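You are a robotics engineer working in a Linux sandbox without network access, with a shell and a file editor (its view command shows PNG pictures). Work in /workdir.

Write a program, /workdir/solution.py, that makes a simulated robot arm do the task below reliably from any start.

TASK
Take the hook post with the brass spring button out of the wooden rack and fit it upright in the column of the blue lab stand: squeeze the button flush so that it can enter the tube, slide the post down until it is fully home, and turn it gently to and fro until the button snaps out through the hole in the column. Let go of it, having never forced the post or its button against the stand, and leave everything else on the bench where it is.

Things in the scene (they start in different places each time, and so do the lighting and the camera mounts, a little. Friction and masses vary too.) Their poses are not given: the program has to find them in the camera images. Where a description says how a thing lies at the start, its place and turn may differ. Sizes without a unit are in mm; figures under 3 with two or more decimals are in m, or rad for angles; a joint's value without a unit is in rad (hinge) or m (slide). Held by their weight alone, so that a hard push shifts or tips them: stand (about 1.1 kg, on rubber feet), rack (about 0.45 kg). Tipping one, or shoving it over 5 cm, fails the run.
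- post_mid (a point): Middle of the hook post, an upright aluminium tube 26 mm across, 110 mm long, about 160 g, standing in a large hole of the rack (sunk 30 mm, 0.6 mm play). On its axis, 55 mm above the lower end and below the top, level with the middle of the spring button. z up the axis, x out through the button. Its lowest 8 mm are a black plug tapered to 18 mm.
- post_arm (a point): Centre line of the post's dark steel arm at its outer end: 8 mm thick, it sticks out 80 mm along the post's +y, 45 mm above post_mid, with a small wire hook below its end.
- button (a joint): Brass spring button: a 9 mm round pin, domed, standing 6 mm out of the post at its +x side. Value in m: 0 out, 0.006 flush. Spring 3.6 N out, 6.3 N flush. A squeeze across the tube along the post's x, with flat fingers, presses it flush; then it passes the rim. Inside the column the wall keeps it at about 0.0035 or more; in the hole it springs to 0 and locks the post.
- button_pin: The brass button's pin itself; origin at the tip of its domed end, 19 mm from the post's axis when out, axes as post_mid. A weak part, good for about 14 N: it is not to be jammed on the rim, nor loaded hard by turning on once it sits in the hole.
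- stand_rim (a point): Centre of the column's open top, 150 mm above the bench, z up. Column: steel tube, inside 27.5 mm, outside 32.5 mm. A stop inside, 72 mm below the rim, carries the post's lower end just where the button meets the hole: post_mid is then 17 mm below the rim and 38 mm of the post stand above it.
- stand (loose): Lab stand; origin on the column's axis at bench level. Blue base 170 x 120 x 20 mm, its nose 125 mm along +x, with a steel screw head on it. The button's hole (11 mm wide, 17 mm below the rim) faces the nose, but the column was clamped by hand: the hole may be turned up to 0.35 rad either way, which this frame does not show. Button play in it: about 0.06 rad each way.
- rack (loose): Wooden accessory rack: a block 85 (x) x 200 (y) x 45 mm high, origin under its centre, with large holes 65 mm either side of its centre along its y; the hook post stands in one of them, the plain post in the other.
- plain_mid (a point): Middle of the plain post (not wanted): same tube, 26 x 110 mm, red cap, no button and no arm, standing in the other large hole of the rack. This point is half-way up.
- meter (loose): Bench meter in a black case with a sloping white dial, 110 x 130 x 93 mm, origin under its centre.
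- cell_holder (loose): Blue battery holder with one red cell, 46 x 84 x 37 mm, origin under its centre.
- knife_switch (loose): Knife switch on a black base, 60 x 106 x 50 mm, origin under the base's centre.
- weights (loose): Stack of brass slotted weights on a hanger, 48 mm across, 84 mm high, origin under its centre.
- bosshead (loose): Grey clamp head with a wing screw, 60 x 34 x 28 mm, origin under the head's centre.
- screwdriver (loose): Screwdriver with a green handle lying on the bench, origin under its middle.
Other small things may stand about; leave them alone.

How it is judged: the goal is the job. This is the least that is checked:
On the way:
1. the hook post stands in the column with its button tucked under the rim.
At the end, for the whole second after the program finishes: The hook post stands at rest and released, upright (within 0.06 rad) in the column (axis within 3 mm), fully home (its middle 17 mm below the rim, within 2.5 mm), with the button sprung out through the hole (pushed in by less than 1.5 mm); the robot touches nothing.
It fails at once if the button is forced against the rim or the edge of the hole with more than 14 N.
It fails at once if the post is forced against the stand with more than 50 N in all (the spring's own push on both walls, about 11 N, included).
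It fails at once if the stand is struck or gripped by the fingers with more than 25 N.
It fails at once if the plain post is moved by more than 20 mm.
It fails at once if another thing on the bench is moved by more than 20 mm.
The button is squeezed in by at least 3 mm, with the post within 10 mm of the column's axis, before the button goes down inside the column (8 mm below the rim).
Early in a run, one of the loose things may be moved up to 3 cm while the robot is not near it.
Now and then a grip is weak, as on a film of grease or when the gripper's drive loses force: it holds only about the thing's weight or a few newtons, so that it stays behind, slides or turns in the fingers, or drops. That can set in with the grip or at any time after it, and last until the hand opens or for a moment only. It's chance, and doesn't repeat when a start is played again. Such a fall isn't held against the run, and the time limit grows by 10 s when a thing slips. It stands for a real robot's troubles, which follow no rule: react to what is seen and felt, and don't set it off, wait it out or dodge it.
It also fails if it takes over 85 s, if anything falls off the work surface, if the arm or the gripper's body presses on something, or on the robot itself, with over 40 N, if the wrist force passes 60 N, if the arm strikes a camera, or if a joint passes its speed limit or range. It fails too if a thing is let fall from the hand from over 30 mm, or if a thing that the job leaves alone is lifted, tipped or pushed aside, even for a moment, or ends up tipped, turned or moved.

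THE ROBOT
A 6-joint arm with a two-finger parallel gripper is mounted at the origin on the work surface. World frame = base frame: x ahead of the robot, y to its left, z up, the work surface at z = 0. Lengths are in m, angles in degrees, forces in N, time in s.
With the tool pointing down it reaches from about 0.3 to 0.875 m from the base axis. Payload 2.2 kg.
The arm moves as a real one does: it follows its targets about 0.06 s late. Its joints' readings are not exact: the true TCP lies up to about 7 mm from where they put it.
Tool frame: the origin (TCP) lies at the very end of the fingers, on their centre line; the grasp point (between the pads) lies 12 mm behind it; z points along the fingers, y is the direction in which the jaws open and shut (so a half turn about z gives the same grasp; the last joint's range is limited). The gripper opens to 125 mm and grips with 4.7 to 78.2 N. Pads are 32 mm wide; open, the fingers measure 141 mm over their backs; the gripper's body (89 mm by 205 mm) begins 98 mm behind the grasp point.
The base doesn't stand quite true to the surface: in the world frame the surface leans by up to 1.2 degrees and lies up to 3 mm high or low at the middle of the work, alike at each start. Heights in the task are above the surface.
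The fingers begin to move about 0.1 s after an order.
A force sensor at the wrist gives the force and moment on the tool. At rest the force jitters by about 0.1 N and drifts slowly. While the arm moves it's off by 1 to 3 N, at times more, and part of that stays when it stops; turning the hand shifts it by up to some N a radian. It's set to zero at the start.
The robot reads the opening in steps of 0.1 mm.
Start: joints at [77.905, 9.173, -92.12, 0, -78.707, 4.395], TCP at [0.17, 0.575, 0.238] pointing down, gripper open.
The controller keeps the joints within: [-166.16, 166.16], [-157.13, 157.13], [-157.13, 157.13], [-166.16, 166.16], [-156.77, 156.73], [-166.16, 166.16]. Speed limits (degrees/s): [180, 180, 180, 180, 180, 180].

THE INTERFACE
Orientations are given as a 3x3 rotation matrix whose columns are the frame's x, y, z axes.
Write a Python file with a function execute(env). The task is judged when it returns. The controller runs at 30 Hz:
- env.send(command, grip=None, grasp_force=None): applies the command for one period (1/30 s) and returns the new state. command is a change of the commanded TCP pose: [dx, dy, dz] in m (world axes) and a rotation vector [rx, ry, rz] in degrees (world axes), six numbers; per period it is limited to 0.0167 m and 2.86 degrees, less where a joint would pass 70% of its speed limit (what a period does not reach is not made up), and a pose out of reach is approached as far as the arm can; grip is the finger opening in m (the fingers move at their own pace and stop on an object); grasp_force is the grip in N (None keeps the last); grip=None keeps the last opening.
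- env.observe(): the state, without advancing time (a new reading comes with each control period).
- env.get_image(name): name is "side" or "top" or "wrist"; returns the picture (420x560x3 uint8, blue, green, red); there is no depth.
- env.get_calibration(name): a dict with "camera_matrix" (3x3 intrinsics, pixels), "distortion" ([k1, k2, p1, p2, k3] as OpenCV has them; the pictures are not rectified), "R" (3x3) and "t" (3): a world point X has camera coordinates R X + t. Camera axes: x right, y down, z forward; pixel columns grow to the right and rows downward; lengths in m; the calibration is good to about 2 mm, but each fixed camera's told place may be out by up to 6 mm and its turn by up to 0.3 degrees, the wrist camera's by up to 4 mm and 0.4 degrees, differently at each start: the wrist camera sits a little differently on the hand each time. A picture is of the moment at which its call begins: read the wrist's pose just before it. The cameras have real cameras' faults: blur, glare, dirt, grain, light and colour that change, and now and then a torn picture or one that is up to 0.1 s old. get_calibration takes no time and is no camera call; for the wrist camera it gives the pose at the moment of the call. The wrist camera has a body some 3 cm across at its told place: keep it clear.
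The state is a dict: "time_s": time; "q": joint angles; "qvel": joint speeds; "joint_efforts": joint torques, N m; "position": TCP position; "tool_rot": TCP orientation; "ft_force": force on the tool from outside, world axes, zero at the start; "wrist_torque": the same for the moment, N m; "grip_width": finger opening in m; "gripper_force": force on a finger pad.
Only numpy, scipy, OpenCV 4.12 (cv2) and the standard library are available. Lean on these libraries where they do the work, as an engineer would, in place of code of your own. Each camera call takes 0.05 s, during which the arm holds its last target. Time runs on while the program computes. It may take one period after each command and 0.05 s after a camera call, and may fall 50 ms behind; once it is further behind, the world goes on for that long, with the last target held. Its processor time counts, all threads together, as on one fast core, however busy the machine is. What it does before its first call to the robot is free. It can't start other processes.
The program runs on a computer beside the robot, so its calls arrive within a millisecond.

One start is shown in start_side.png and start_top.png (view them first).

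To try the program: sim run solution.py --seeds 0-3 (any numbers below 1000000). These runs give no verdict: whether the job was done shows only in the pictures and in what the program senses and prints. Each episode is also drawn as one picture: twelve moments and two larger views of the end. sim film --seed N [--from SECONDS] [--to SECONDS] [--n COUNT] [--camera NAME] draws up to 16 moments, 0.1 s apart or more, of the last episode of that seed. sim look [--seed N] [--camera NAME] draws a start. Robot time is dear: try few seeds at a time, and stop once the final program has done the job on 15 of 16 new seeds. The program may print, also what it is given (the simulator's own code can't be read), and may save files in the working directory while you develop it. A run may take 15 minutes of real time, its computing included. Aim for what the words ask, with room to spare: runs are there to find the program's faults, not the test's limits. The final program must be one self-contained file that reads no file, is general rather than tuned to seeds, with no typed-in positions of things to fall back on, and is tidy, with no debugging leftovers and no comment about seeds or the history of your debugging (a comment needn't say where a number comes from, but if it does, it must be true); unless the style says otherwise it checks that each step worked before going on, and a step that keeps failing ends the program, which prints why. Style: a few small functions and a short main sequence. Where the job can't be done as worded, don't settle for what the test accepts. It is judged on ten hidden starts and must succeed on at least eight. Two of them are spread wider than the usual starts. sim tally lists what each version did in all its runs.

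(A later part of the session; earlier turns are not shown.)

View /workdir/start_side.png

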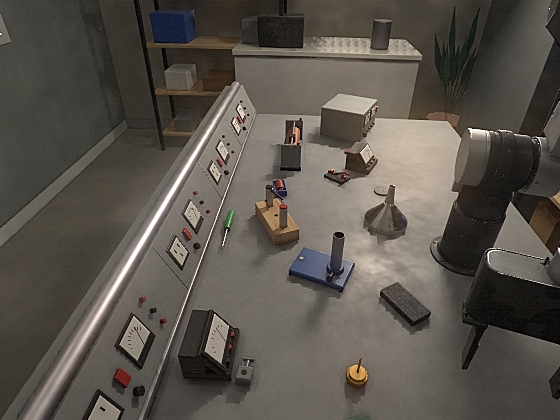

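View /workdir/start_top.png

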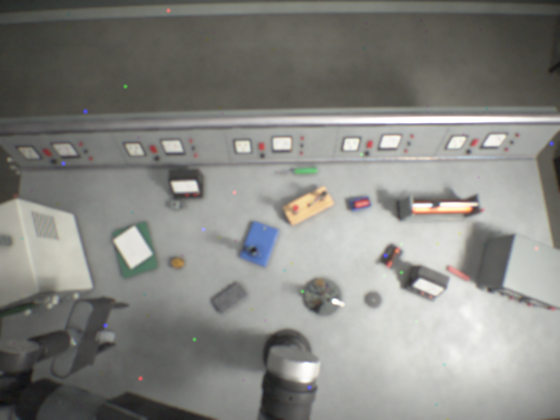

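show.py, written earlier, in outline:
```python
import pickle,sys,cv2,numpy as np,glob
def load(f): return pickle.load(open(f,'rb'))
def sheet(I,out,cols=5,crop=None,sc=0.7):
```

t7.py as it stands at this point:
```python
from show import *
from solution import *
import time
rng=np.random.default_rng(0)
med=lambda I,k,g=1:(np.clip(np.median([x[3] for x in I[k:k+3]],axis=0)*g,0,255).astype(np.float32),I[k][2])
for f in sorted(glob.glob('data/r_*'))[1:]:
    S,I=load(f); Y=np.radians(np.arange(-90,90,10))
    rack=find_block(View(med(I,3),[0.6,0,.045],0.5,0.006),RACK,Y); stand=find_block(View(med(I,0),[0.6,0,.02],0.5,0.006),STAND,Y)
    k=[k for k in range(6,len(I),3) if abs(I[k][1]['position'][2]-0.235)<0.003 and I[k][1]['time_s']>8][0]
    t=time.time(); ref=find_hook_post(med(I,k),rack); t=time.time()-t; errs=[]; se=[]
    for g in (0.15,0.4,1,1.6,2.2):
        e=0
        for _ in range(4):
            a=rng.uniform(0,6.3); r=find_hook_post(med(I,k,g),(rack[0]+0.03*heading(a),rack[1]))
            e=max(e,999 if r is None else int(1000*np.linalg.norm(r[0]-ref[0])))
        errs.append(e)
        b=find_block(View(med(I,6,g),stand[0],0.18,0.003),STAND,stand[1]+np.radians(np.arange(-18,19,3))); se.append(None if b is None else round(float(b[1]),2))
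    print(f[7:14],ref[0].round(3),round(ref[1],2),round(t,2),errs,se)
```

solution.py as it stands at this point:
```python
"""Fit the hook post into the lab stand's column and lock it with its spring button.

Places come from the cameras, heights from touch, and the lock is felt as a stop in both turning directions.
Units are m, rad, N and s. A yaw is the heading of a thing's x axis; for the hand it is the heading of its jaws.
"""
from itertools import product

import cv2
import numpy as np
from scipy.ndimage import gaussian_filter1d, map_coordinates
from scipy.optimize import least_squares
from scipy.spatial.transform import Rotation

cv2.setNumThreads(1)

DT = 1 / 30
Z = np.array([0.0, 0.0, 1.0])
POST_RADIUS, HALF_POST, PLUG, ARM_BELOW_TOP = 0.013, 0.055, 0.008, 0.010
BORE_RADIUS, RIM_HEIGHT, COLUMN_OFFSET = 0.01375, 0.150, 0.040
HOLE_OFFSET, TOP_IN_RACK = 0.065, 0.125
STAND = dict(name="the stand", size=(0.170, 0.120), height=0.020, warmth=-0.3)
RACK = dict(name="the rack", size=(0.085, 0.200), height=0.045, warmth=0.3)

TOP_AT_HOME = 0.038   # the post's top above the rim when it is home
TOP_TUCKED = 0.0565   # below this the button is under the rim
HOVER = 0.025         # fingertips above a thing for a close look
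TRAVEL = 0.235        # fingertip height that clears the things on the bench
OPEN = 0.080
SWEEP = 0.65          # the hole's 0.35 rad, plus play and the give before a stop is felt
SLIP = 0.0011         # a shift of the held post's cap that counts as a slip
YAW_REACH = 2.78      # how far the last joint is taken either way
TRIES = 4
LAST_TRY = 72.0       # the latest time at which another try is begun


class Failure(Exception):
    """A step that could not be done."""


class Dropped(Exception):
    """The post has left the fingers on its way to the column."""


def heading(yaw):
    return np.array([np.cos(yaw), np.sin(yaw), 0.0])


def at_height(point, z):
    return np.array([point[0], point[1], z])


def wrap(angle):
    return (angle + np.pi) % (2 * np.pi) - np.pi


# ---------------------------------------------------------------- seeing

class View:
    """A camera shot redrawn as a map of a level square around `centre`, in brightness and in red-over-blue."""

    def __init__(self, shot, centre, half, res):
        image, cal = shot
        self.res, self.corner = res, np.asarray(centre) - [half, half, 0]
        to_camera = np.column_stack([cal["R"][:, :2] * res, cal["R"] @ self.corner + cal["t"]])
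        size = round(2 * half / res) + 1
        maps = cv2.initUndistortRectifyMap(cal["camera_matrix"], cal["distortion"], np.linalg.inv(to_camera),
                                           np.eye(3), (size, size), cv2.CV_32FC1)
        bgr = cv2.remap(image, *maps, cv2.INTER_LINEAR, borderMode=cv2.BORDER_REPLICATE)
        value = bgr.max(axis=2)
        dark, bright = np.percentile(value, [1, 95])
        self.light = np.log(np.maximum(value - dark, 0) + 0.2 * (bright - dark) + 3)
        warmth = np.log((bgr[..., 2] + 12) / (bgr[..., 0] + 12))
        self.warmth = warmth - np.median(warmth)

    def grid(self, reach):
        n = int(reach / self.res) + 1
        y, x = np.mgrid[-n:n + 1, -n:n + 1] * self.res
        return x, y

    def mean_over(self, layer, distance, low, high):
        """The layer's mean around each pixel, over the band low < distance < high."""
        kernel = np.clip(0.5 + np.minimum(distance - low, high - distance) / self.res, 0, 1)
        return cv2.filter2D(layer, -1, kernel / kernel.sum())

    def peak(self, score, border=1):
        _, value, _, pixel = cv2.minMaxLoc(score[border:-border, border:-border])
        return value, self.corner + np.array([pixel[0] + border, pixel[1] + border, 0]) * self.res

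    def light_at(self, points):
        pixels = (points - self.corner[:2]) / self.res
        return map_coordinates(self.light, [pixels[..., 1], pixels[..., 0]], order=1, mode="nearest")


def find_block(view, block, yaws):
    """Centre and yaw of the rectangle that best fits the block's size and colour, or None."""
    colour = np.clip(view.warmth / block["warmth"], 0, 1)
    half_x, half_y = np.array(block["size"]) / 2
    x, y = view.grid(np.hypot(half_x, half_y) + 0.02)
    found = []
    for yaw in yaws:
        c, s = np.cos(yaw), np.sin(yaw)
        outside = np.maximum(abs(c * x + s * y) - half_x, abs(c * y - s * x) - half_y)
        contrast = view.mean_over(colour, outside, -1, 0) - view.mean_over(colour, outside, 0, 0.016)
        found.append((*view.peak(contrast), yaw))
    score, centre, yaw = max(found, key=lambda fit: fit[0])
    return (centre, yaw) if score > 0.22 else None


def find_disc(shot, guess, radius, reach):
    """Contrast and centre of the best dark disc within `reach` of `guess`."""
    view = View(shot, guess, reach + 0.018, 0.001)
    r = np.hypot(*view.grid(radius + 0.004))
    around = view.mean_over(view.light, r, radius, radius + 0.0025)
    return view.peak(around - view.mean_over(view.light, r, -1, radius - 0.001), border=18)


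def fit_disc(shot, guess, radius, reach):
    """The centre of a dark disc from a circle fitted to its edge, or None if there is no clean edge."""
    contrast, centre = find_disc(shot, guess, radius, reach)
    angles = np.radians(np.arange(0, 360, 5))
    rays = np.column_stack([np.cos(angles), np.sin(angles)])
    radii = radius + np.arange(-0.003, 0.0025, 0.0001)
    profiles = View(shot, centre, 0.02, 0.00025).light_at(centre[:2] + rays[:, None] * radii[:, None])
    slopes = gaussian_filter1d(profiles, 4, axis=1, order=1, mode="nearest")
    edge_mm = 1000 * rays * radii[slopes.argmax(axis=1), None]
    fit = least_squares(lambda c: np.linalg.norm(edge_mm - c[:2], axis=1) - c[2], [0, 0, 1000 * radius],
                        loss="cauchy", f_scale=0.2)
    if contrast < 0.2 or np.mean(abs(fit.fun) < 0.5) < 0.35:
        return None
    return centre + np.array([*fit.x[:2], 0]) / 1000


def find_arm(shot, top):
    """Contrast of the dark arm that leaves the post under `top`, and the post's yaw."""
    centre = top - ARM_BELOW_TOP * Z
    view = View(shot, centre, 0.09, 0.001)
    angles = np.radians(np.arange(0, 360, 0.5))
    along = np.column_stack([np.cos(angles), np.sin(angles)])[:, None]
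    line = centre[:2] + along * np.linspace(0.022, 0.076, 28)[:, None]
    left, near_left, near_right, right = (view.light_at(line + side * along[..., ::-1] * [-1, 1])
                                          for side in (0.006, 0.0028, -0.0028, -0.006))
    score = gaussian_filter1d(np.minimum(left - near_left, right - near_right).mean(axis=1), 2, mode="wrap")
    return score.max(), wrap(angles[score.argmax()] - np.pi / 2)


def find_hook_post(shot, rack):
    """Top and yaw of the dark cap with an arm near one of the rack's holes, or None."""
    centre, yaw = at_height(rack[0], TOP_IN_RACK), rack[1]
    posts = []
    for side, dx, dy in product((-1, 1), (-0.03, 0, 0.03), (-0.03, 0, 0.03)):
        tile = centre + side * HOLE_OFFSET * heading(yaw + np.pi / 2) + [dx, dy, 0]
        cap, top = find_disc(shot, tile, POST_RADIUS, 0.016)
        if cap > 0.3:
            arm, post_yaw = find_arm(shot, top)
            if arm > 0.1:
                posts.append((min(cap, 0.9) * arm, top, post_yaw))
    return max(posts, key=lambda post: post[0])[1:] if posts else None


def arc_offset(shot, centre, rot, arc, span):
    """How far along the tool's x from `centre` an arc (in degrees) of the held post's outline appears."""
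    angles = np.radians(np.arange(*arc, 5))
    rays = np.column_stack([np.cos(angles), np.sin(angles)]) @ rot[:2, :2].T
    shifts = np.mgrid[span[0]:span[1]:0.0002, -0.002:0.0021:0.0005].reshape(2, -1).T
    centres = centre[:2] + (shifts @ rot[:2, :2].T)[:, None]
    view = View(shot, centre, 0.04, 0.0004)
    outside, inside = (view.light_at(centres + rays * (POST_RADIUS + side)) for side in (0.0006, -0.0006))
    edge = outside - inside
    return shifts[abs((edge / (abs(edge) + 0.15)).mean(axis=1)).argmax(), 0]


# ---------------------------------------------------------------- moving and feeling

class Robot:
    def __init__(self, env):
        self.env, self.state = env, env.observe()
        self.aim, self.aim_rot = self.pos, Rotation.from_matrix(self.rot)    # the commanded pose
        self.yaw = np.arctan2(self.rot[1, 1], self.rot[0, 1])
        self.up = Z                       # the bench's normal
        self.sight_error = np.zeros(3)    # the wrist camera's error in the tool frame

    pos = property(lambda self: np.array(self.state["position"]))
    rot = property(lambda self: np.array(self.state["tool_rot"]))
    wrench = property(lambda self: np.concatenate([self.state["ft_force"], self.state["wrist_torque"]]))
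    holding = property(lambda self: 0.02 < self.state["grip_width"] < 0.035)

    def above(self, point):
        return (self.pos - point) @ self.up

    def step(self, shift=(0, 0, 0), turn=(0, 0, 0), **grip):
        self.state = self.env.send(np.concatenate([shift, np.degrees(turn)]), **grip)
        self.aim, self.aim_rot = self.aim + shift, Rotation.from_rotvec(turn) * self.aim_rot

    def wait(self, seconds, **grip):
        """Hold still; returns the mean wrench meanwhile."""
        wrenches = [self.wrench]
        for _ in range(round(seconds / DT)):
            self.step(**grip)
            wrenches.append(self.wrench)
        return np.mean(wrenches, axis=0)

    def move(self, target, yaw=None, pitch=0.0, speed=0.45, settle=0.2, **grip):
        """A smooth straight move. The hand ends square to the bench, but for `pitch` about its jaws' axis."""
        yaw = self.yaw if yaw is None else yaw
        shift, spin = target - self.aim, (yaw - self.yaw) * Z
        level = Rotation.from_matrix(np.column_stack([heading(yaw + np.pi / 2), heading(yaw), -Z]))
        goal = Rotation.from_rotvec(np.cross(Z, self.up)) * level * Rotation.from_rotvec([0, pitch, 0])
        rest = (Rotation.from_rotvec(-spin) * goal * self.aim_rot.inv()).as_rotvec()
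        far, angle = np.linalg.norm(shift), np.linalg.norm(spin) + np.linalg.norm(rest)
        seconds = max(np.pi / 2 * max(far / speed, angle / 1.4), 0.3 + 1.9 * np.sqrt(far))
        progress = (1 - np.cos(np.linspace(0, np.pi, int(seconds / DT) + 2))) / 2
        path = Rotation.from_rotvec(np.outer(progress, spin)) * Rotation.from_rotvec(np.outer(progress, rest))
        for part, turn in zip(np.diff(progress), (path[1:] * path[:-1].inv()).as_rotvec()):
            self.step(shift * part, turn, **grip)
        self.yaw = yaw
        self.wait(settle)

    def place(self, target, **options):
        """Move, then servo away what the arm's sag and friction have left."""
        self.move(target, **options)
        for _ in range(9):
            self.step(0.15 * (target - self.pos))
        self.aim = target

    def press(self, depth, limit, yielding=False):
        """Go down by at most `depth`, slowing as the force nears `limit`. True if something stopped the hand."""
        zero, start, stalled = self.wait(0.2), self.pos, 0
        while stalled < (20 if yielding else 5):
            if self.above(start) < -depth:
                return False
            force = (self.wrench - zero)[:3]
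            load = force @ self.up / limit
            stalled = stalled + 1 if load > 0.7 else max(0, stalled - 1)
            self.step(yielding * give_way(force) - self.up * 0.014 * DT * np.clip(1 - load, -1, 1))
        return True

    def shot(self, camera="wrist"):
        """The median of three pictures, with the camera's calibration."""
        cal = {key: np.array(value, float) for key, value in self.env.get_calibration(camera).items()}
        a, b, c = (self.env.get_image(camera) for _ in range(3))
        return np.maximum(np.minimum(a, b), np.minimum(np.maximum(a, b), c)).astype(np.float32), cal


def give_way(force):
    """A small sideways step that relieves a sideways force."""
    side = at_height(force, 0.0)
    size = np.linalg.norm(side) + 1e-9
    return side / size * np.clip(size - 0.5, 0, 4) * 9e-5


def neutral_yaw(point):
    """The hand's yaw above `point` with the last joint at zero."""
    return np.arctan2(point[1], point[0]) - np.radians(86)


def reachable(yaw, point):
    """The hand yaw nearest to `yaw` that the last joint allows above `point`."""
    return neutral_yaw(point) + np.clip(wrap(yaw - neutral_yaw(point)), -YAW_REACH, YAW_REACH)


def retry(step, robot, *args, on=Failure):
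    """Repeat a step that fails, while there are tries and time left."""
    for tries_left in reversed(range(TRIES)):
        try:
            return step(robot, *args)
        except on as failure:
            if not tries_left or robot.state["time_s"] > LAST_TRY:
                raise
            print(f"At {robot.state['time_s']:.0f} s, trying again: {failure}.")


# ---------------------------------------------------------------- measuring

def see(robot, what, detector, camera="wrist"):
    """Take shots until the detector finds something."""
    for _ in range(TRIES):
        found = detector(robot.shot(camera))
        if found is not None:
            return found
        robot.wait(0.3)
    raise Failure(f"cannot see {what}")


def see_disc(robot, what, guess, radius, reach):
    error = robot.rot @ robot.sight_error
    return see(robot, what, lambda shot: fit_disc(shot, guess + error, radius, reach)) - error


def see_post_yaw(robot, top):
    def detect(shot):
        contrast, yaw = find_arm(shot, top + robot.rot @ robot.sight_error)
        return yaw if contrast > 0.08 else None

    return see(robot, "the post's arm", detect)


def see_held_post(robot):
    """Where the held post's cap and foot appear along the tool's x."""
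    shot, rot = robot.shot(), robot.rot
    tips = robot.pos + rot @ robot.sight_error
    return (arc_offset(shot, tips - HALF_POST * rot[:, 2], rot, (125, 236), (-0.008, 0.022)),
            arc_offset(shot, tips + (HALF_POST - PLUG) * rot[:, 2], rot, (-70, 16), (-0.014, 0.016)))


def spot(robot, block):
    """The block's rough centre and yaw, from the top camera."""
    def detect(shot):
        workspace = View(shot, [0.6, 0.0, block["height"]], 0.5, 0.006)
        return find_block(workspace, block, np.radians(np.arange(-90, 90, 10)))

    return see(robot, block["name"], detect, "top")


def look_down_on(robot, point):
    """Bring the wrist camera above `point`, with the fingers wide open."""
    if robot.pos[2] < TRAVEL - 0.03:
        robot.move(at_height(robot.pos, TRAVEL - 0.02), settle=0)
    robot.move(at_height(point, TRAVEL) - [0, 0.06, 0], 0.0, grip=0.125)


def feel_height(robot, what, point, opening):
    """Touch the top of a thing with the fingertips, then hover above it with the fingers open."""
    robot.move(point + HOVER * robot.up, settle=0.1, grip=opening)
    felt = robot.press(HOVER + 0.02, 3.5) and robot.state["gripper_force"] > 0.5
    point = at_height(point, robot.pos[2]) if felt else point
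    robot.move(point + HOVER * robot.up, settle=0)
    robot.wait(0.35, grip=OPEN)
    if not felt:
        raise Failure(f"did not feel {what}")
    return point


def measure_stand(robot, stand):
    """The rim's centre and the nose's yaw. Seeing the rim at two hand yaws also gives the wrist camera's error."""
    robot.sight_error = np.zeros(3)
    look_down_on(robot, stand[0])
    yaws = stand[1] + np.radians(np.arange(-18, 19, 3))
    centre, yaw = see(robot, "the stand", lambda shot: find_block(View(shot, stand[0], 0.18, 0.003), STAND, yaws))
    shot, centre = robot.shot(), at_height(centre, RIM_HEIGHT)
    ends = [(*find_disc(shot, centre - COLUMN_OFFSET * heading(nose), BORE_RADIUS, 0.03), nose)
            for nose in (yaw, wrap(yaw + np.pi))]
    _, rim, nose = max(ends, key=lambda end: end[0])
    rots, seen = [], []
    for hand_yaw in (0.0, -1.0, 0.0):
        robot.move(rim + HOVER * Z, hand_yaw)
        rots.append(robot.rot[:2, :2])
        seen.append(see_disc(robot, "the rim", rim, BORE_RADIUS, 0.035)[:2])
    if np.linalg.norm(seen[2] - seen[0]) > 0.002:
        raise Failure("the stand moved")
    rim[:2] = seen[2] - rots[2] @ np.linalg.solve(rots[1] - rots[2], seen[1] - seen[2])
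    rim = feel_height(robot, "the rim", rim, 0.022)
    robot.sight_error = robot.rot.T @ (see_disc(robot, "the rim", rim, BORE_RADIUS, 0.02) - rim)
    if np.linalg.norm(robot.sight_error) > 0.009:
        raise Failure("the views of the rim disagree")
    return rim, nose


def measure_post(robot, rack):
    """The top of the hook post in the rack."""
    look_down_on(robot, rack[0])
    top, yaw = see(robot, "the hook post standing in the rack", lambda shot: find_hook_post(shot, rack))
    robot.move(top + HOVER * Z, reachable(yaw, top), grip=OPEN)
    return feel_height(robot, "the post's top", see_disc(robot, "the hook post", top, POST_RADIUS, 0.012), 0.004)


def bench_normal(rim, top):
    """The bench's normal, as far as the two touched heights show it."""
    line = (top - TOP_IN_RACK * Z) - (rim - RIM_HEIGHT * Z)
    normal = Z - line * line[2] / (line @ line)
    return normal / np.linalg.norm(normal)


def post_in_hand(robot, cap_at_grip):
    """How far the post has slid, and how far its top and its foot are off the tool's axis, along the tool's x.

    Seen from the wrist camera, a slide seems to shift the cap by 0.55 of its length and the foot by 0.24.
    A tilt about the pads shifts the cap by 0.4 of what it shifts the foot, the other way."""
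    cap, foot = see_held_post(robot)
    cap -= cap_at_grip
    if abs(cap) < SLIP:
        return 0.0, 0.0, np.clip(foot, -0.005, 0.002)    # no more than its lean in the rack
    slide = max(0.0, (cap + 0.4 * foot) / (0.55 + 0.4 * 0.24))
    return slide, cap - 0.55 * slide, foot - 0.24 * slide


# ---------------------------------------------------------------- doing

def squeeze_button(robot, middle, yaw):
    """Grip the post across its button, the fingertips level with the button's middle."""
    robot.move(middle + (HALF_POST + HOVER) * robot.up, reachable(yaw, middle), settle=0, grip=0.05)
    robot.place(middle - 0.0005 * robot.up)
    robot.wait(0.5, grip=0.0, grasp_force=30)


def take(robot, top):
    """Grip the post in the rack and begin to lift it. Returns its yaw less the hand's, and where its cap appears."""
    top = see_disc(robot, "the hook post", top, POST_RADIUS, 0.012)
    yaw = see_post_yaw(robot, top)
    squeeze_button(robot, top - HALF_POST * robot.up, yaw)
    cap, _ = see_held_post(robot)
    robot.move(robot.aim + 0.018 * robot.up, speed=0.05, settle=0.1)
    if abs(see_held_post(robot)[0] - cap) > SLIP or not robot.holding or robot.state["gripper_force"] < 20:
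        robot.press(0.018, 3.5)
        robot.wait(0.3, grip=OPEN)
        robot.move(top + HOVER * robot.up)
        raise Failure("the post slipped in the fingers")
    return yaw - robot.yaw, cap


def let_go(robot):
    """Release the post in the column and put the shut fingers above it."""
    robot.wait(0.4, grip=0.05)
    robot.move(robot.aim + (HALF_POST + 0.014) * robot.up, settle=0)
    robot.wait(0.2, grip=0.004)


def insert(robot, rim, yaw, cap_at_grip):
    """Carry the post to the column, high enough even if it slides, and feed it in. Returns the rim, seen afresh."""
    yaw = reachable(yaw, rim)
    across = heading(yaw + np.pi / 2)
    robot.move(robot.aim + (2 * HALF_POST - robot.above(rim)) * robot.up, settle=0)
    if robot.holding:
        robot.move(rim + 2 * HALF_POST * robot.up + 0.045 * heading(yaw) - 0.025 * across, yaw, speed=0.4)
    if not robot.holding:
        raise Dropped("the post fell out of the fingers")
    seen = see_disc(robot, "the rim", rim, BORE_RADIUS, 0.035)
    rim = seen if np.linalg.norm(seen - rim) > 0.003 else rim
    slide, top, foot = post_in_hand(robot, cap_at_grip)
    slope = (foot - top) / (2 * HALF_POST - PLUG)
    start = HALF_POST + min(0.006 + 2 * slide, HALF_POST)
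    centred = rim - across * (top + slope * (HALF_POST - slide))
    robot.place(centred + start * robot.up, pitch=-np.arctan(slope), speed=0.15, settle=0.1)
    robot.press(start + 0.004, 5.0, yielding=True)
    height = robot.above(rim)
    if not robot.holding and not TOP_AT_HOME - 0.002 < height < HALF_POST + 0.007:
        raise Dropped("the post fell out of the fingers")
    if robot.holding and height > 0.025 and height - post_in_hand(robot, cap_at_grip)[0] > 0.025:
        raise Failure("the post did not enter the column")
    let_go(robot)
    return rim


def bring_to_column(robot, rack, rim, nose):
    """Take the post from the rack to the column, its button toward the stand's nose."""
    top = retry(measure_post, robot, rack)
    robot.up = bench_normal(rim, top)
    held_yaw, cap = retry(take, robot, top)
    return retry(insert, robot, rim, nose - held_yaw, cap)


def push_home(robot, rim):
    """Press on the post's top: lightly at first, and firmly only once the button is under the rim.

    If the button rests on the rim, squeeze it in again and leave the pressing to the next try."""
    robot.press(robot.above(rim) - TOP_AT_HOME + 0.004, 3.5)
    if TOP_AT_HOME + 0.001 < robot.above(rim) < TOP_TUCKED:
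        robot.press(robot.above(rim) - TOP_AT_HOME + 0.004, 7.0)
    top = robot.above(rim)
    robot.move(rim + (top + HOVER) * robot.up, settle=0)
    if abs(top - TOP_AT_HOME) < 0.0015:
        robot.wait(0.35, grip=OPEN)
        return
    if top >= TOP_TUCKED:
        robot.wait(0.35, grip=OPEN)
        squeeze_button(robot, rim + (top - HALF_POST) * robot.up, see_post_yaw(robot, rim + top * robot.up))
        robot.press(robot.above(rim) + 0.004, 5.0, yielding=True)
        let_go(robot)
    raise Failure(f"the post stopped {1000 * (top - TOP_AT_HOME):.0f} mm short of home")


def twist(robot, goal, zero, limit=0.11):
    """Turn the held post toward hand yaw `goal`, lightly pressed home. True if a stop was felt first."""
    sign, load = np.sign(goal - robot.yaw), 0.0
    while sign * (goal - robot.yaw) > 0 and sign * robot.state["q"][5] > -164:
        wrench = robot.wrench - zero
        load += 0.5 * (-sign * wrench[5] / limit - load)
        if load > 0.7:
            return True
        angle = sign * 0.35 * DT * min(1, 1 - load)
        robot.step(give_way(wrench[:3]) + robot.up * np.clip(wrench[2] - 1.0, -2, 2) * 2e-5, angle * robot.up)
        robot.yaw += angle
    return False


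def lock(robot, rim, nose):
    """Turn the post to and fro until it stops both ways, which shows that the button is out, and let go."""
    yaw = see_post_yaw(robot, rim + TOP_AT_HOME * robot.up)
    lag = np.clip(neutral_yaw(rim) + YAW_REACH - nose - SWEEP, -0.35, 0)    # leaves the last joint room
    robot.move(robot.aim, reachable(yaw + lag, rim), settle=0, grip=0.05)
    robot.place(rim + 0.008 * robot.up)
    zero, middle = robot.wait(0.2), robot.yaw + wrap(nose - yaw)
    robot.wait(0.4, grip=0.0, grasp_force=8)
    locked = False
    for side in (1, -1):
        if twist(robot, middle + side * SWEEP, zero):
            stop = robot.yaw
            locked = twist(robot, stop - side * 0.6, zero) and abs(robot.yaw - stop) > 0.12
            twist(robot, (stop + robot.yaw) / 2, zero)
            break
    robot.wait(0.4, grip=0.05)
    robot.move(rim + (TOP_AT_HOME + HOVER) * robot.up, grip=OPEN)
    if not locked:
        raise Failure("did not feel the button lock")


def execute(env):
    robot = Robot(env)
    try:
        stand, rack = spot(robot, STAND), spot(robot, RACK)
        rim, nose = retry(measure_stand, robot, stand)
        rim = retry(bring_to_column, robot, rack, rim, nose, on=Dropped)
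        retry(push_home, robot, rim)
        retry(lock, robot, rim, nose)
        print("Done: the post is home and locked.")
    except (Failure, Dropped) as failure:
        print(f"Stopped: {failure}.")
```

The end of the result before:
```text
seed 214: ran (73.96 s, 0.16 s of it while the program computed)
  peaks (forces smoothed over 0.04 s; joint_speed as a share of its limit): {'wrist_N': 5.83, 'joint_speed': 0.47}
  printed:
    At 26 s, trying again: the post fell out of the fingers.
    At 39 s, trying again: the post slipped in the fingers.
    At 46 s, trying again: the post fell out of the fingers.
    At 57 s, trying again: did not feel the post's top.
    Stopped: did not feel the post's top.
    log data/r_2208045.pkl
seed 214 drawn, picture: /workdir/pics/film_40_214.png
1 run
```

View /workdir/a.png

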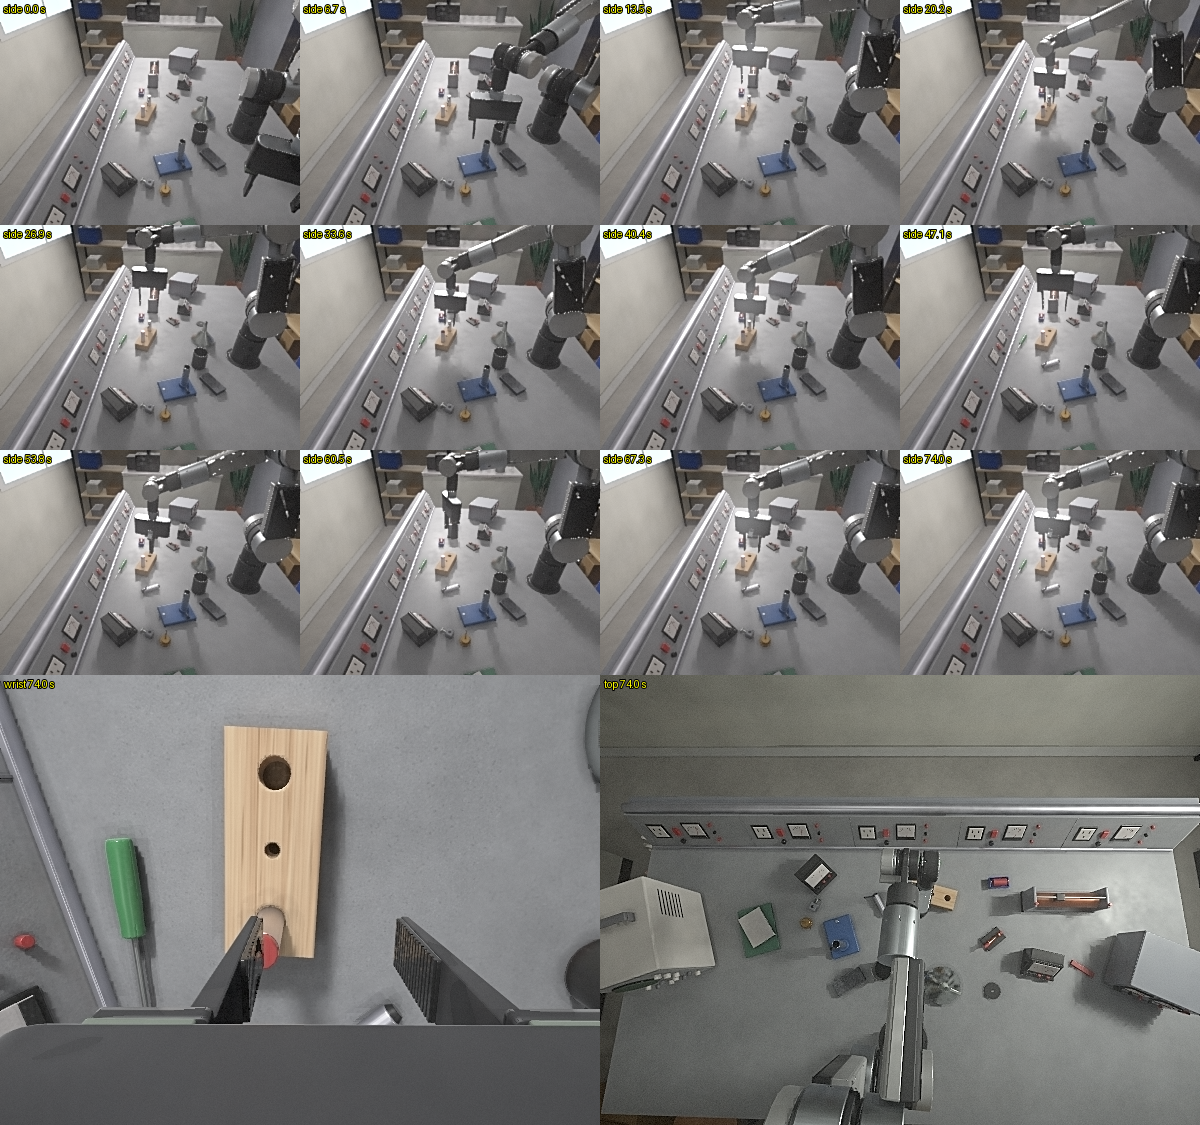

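```bash
cd /workdir; cat > t9.py <<'E'
from show import *
from solution import *
exec(open('solution.py').read().replace('posts.append((min(cap, 0.9) * arm, top, post_yaw))','posts.append((min(cap, 0.9) * arm, round(cap,2), round(float(arm),2)))'))
med=lambda I,k,g=1:(np.clip(np.median([x[3] for x in I[k:k+3]],axis=0)*g,0,255).astype(np.float32),I[k][2])
for f in sorted(glob.glob('data/r_*'))[1:]:
    S,I=load(f); Y=np.radians(np.arange(-90,90,10))
    rack=find_block(View(med(I,3),[0.6,0,.045],0.5,0.006),RACK,Y)
    ks=[k for k in range(6,len(I),3) if abs(I[k][1]['position'][2]-0.235)<0.003 and I[k][1]['time_s']>8 and I[k][1]['grip_width']>0.1]
    print(f[7:14],[(round(I[k][1]['time_s']),find_hook_post(med(I,k),rack)) for k in (ks if '2208045' in f else ks[:1])])
for k in range(6,len(I),3):
    st=I[k][1]
    if st['time_s']>12 and st['position'][2]<0.16 and st['grip_width']>0.05:
        g=at_height(st['position'],0.125); c,p=find_disc(med(I,k),g,0.013,0.012); print(round(st['time_s']),round(c,2),fit_disc(med(I,k),g,0.013,0.012) is not None,np.round(find_arm(med(I,k),p),2))
E
python3 t9.py
```

```text
2182470 [(13, (0.76, 0.64))]
2182571 [(12, (0.87, 0.55))]
2182758 [(11, (0.73, 0.59))]
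2182818 [(13, (1.0, 0.92))]
2185419 [(15, (0.75, 0.68))]
2185458 [(14, (0.9, 0.26))]
2186035 [(15, (0.55, 0.67))]
2186094 [(13, (0.7, 0.86))]
2186368 [(14, (0.65, 0.61))]
2186436 [(15, (0.75, 0.48))]
2188308 [(15, (0.55, 0.67))]
2188317 [(13, (0.72, 0.83))]
2189158 [(15, (0.79, 0.75))]
2189216 [(15, (0.88, 0.92))]
2189227 [(15, (0.92, 0.58))]
2189833 [(15, (0.76, 0.8))]
2194509 [(15, (0.91, 0.54))]
2195335 [(15, (0.6, 0.77))]
2196498 [(15, (0.92, 0.66))]
2197459 [(14, (0.63, 0.33))]
2202368 [(13, (0.64, 0.68))]
2208045 [(13, (0.64, 0.68)), (27, (0.71, 0.59)), (48, (0.48, 0.19)), (62, (0.48, 0.21))]
14 0.69 True [ 0.41 -0.08]
19 0.63 True [ 0.4  -0.09]
19 0.61 True [ 0.37 -0.09]
28 0.61 True [ 0.38 -0.09]
32 0.57 True [ 0.38 -0.08]
32 0.51 True [ 0.35 -0.09]
39 0.64 True [ 0.38 -0.08]
39 0.64 True [ 0.35 -0.09]
52 0.51 True [0.11 2.91]
66 0.49 True [0.11 2.91]
67 0.37 False [0.11 2.89]
67 0.5 False [0.11 2.91]
```

```bash
cd /workdir; python3 - <<'E'
s=open('solution.py').read()
a='''            if arm > 0.1:
                posts.append((min(cap, 0.9) * arm, top, post_yaw))
    return max(posts, key=lambda post: post[0])[1:] if posts else None
'''
b='''            posts.append((min(cap, 0.9) * arm, top, post_yaw))
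    score, top, post_yaw = max(posts, key=lambda post: post[0], default=(0, None, None))
    return (top, post_yaw) if score > 0.13 else None
'''
assert a in s; open('solution.py','w').write(s.replace(a,b))
E
python3 t7.py | cut -c1-75 | tail -4; sim run solution.py --seeds 500-503 | grep -v drawn; sim run solution.py --seeds 504-507 | grep -v drawn
```

```text
2196498 [0.52  0.33  0.125] 1.0 0.15 [0, 0, 1, 0, 0] [0.3, 0.3, 0.3, 0.3, 0
2197459 [ 0.597 -0.157  0.125] 0.31 0.14 [0, 0, 0, 0, 1] [0.24, 0.24, 0.24,
2202368 [ 0.587 -0.175  0.125] -0.09 0.1 [2, 0, 0, 999, 999] [0.35, 0.35, 0
2208045 [ 0.587 -0.175  0.125] -0.09 0.09 [0, 3, 3, 129, 999] [0.35, 0.35, 
seed 500: ran (52.88 s)
  peaks (forces smoothed over 0.04 s; joint_speed as a share of its limit): {'wrist_N': 5.97, 'joint_speed': 0.45}
  printed:
    Done: the post is home and locked.
seed 501: ran (45.51 s, 0.06 s of it while the program computed)
  peaks (forces smoothed over 0.04 s; joint_speed as a share of its limit): {'wrist_N': 5.76, 'joint_speed': 0.44}
  printed:
    Done: the post is home and locked.
seed 502: ran (46.32 s)
  peaks (forces smoothed over 0.04 s; joint_speed as a share of its limit): {'wrist_N': 5.79, 'joint_speed': 0.44}
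  printed:
    Done: the post is home and locked.
seed 503: ran (53.4 s, 0.05 s of it while the program computed)
  peaks (forces smoothed over 0.04 s; joint_speed as a share of its limit): {'wrist_N': 6.23, 'joint_speed': 0.44}
  printed:
    At 27 s, trying again: the post slipped in the fingers.
    Done: the post is home and locked.
4 run
seed 504: ran (48.05 s)
  peaks (forces smoothed over 0.04 s; joint_speed as a share of its limit): {'wrist_N': 6.0, 'joint_speed': 0.44}
  printed:
    Done: the post is home and locked.
seed 505: ran (45.32 s)
  peaks (forces smoothed over 0.04 s; joint_speed as a share of its limit): {'wrist_N': 5.75, 'joint_speed': 0.44}
  printed:
    Done: the post is home and locked.
seed 506: ran (45.38 s)
  peaks (forces smoothed over 0.04 s; joint_speed as a share of its limit): {'wrist_N': 5.63, 'joint_speed': 0.44}
  printed:
    Done: the post is home and locked.
seed 507: ran (46.68 s)
  peaks (forces smoothed over 0.04 s; joint_speed as a share of its limit): {'wrist_N': 5.95, 'joint_speed': 0.44}
  printed:
    Done: the post is home and locked.
4 run
```

```bash
cd /workdir; sim run solution.py --seeds 508-511 | grep -v drawn; sim run solution.py --seeds 512-515 | grep -v drawn; python3 -c "
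import cv2,glob,numpy as np
T=[]
for s in range(500,516):
    im=cv2.imread(glob.glob('pics/film_*_%d.png'%s)[0])[675+190:675+290,275:375]; im=cv2.resize(im,None,fx=3.6,fy=3.6,interpolation=cv2.INTER_CUBIC); cv2.putText(im,str(s),(5,25),0,0.8,(0,0,255),2); T.append(im)
cv2.imwrite('a.png',np.vstack([np.hstack(T[i:i+4]) for i in range(0,16,4)]))
T=[]
for s in range(500,516):
    im=cv2.imread(glob.glob('pics/film_*_%d.png'%s)[0]); a=np.hstack([im[60:225,80:240],im[510:675,980:1140]]); a=cv2.resize(a,None,fx=1.5,fy=1.5); cv2.putText(a,str(s),(5,25),0,0.8,(0,0,255),2); T.append(a)
cv2.imwrite('b.png',np.vstack([np.hstack(T[i:i+4]) for i in range(0,16,4)]))"; sim tally
```

View /workdir/a.png

View /workdir/b.png

```text
seed 508: ran (46.75 s, 0.07 s of it while the program computed)
  peaks (forces smoothed over 0.04 s; joint_speed as a share of its limit): {'wrist_N': 5.66, 'joint_speed': 0.44}
  printed:
    Done: the post is home and locked.
seed 509: ran (46.38 s)
  peaks (forces smoothed over 0.04 s; joint_speed as a share of its limit): {'wrist_N': 6.31, 'joint_speed': 0.44}
  printed:
    Done: the post is home and locked.
seed 510: ran (46.78 s)
  peaks (forces smoothed over 0.04 s; joint_speed as a share of its limit): {'wrist_N': 5.98, 'joint_speed': 0.44}
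  printed:
    Done: the post is home and locked.
seed 511: ran (55.3 s)
  peaks (forces smoothed over 0.04 s; joint_speed as a share of its limit): {'wrist_N': 5.76, 'joint_speed': 0.44}
  printed:
    At 48 s, trying again: did not feel the button lock.
    Done: the post is home and locked.
4 run
seed 512: ran (56.67 s)
  peaks (forces smoothed over 0.04 s; joint_speed as a share of its limit): {'wrist_N': 5.86, 'joint_speed': 0.45}
  printed:
    At 48 s, trying again: did not feel the button lock.
    Done: the post is home and locked.
seed 513: ran (47.08 s)
  peaks (forces smoothed over 0.04 s; joint_speed as a share of its limit): {'wrist_N': 6.56, 'joint_speed': 0.44}
  printed:
    Done: the post is home and locked.
seed 514: ran (52.35 s)
  peaks (forces smoothed over 0.04 s; joint_speed as a share of its limit): {'wrist_N': 6.27, 'joint_speed': 0.44}
  printed:
    Done: the post is home and locked.
seed 515: ran (45.02 s)
  peaks (forces smoothed over 0.04 s; joint_speed as a share of its limit): {'wrist_N': 5.69, 'joint_speed': 0.58}
  printed:
    Done: the post is home and locked.
4 run
version 1, probe1.py: 1 runs, on seeds 0; peak wrist force 3 N, highest fall 0 mm, largest shift of a thing to be left alone 0 mm
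version 2, probe2.py: 1 runs, on seeds 1; peak wrist force 9 N, highest fall 0 mm, largest shift of a thing to be left alone 0 mm
version 3, dev.py: 4 runs, on seeds 2-5; peak wrist force 8 N, highest fall 2 mm, largest shift of a thing to be left alone 3 mm
version 4, dev.py: 6 runs, on seeds 2-3,6-9; peak wrist force 7 N, highest fall 0 mm, largest shift of a thing to be left alone 1 mm
version 5, dev.py: 6 runs, on seeds 7-8,10-13; peak wrist force 7 N, highest fall 1 mm, largest shift of a thing to be left alone 1 mm
version 6, dev.py: 2 runs, on seeds 110,124; peak wrist force 6 N, highest fall 1 mm, largest shift of a thing to be left alone 0 mm
version 7, dev.py: 1 runs, on seeds 132; peak wrist force 6 N, highest fall 0 mm, largest shift of a thing to be left alone 1 mm
version 8, dev.py: 1 runs, on seeds 138; peak wrist force 6 N, highest fall 1 mm, largest shift of a thing to be left alone 1 mm
version 9, solution.py: 16 runs, on seeds 200-215; peak wrist force 7 N, highest fall 1 mm, largest shift of a thing to be left alone 2 mm
version 10, dev.py: 1 runs, on seeds 214; peak wrist force 6 N, highest fall 0 mm, largest shift of a thing to be left alone 0 mm
version 11, dev.py: 1 runs, on seeds 214; peak wrist force 6 N, highest fall 170 mm, largest shift of a thing to be left alone 2 mm
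version 12, solution.py as it stands: 16 runs, on seeds 500-515; peak wrist force 7 N, highest fall 1 mm, largest shift of a thing to be left alone 2 mm
```

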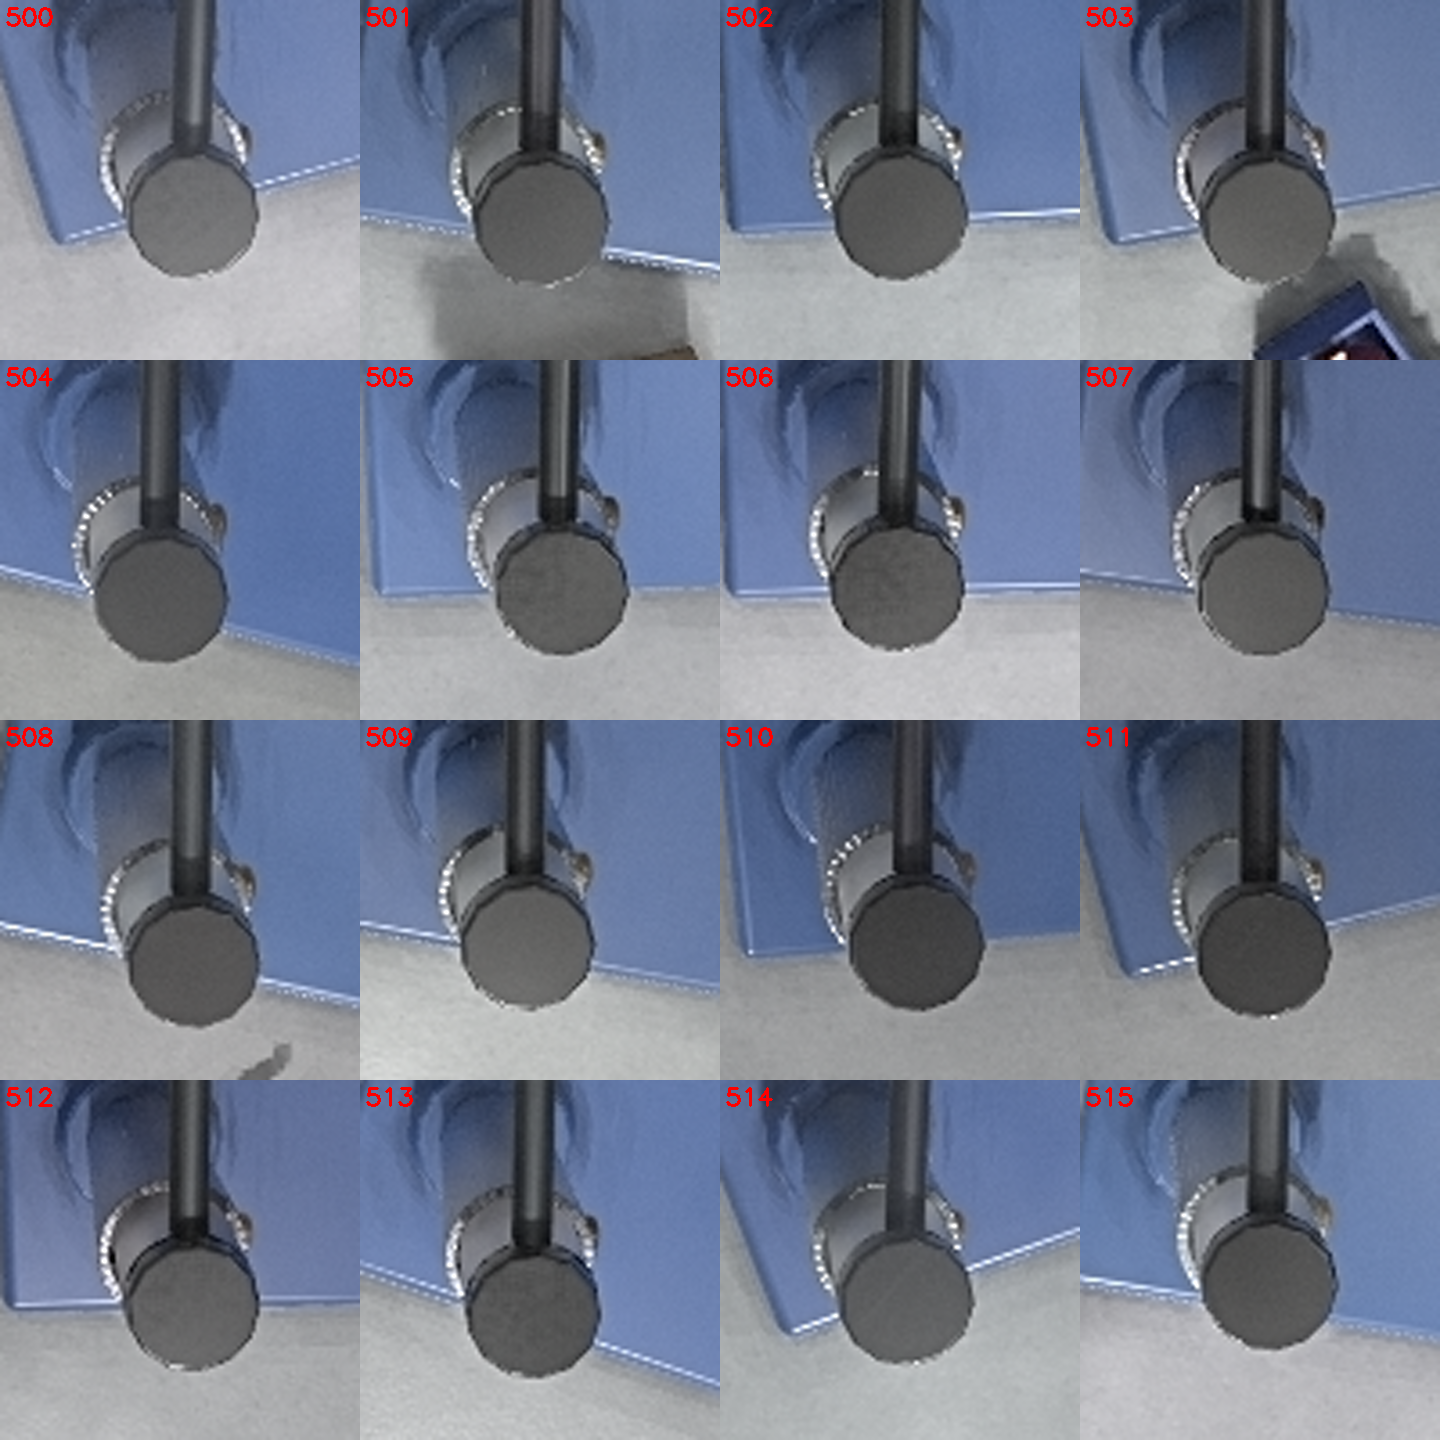

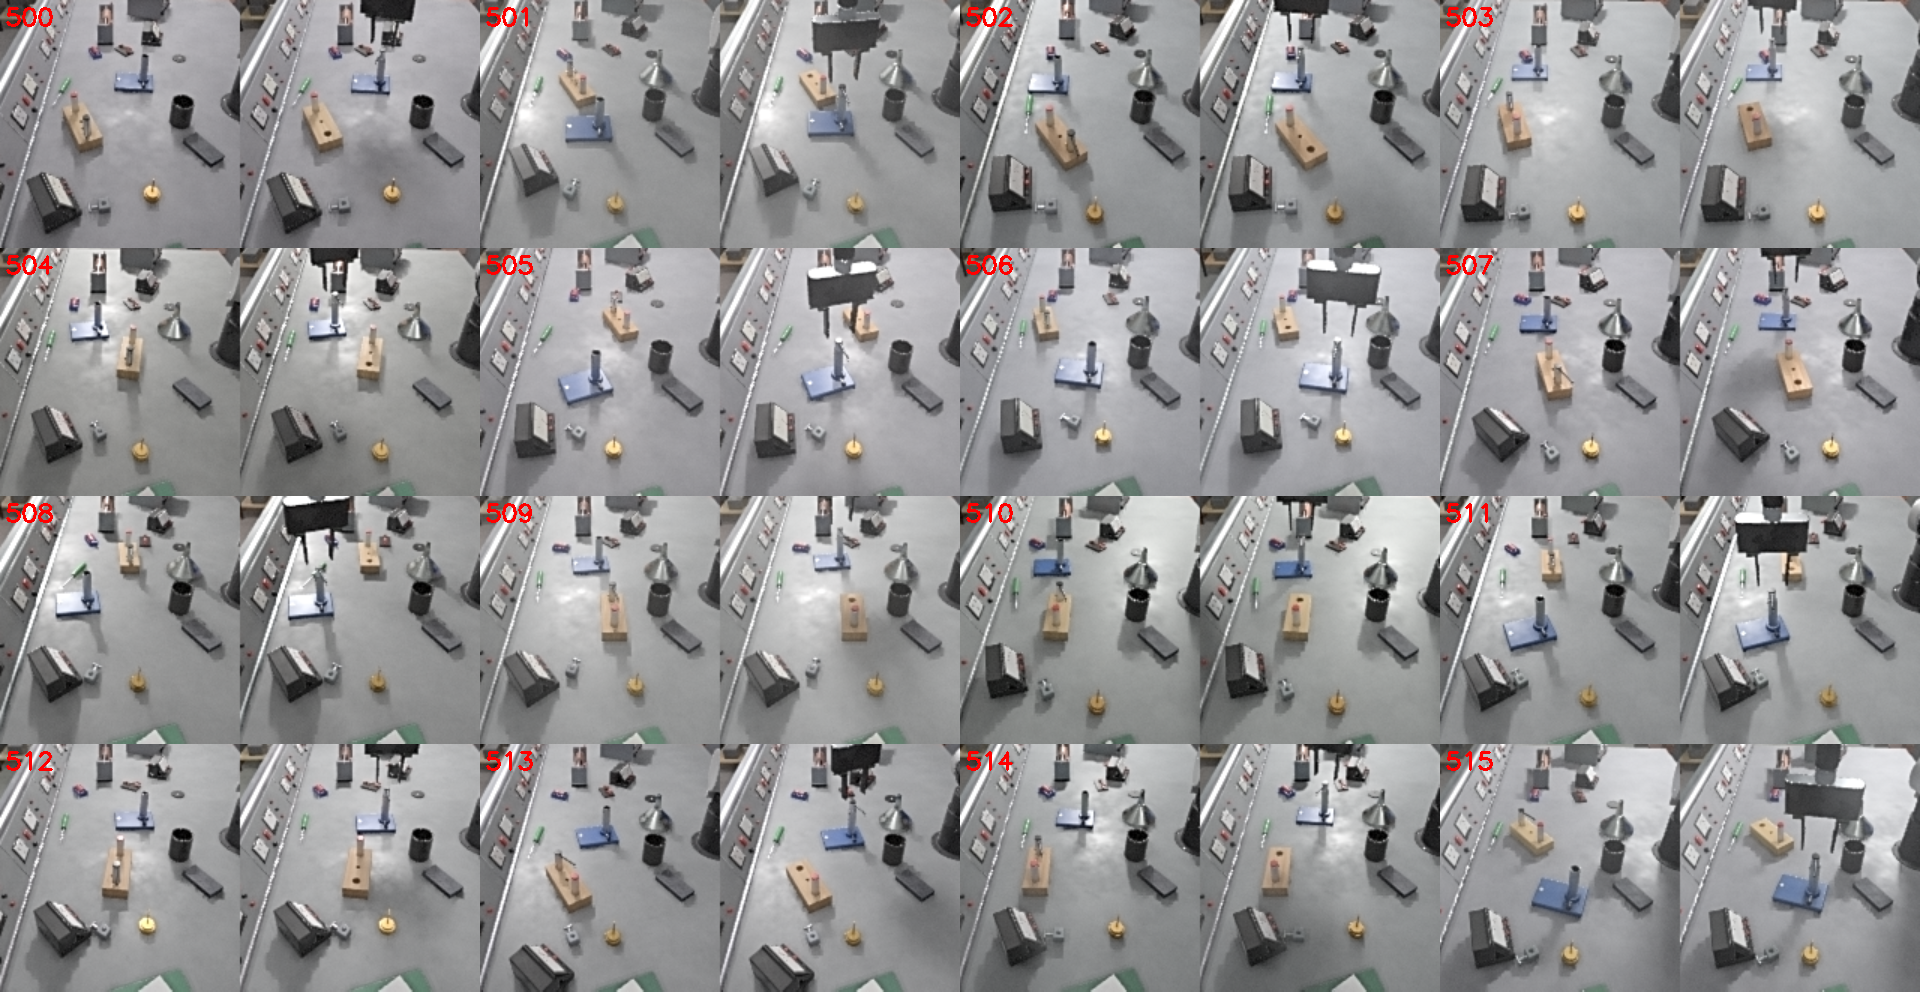

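```bash
cd /workdir; a=$(sim film --seed 511 --from 41 --to 48 --n 8 --camera wrist | awk '{print $2}'); b=$(sim film --seed 512 --from 41 --to 48 --n 8 --camera wrist | awk '{print $2}'); python3 -c "
import cv2,numpy as np; cv2.imwrite('pics/retry.png',np.vstack([cv2.imread('$a'),cv2.imread('$b')]))"; mkdir -p dev; mv core.py vis.py main2.py probe*.py t[0-9].py show.py logwrap.py devend.py inject.py inj2.py short.py dev.py v_prev.py mode.txt a.png b.png c.png data tops dev/; rm -rf __pycache__; ls; wc -l solution.py; grep -n -i -E 'dbg|seed|open\(|print' solution.py; awk 'length>120' solution.py; tail -14 solution.py
```

View /workdir/pics/retry.png

```text
dev
pics
solution.py
start_side.png
start_top.png
516 solution.py
269:            print(f"At {robot.state['time_s']:.0f} s, trying again: {failure}.")
514:        print("Done: the post is home and locked.")
516:        print(f"Stopped: {failure}.")
        raise Failure("did not feel the button lock")


def execute(env):
    robot = Robot(env)
    try:
        stand, rack = spot(robot, STAND), spot(robot, RACK)
        rim, nose = retry(measure_stand, robot, stand)
        rim = retry(bring_to_column, robot, rack, rim, nose, on=Dropped)
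        retry(push_home, robot, rim)
        retry(lock, robot, rim, nose)
        print("Done: the post is home and locked.")
    except (Failure, Dropped) as failure:
        print(f"Stopped: {failure}.")
```

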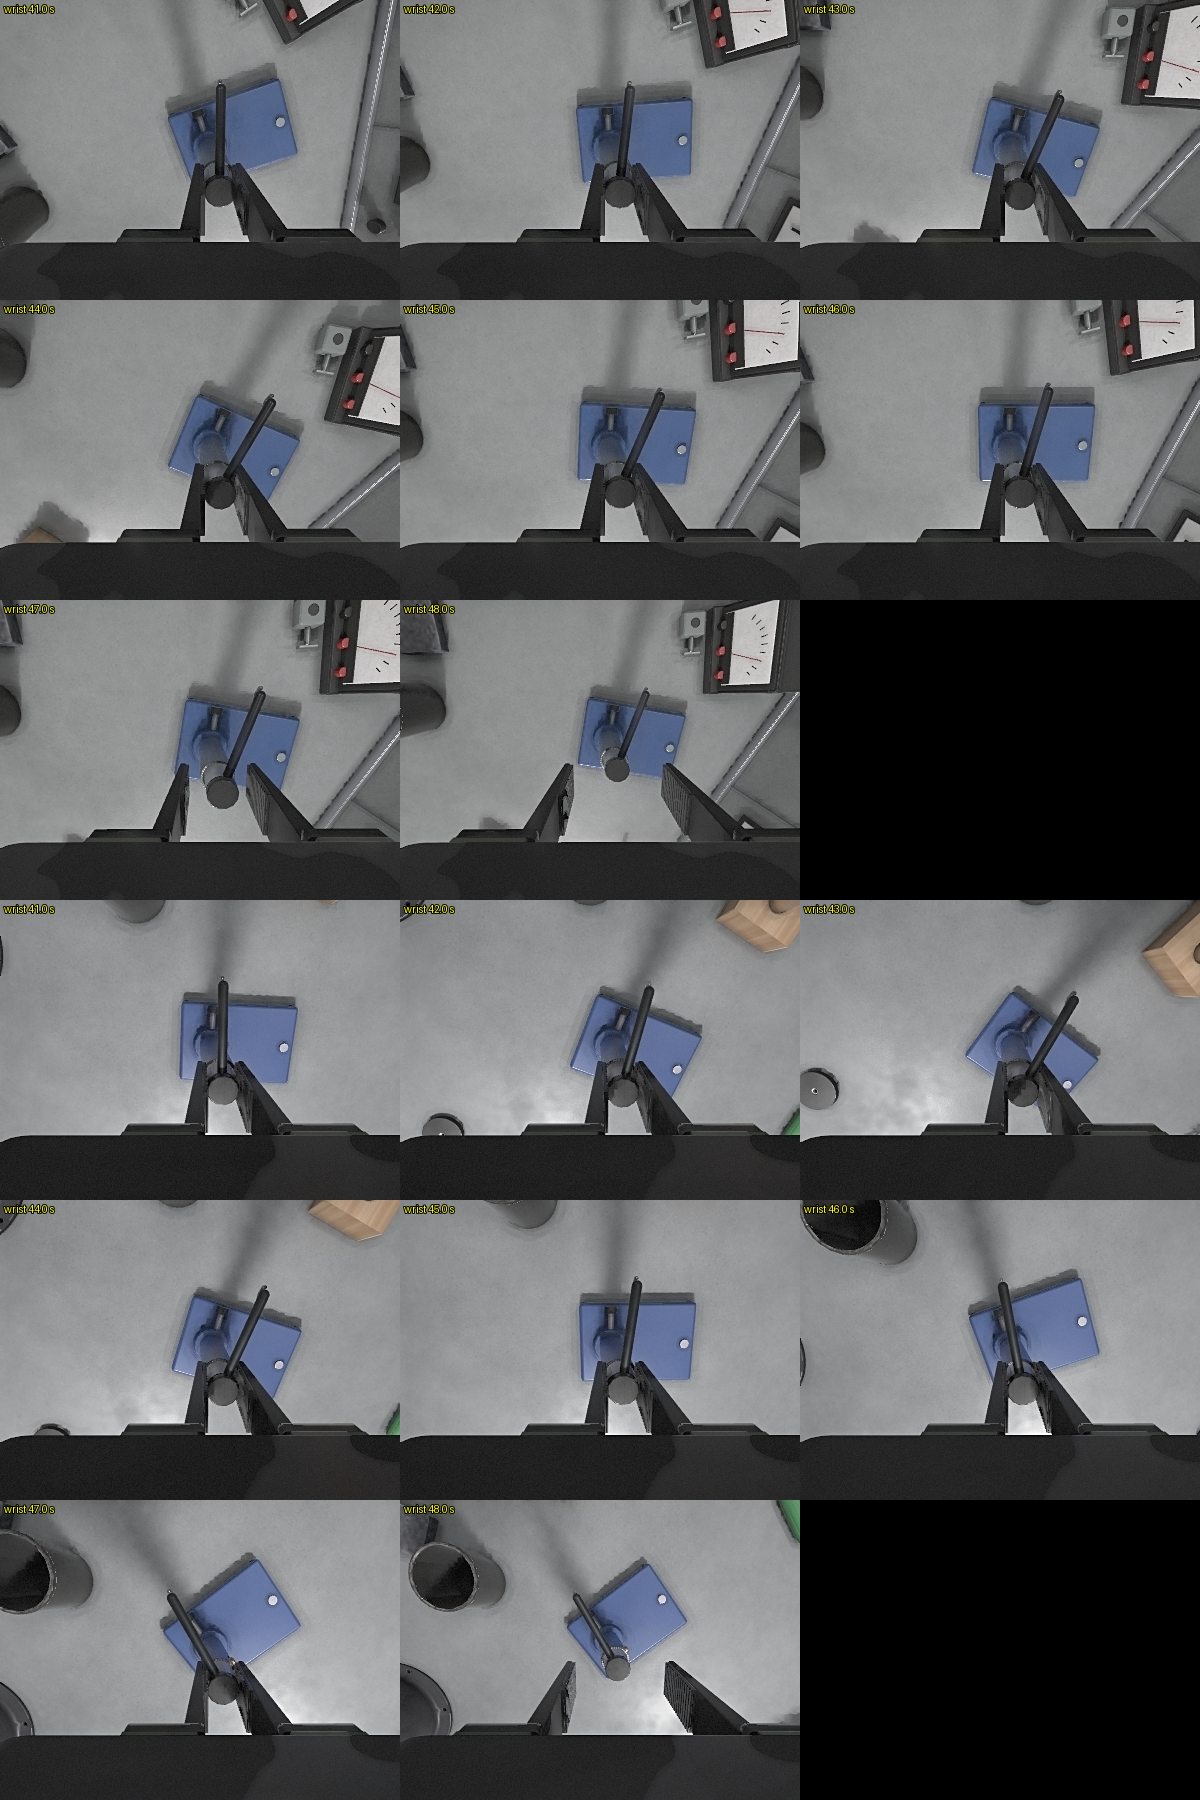

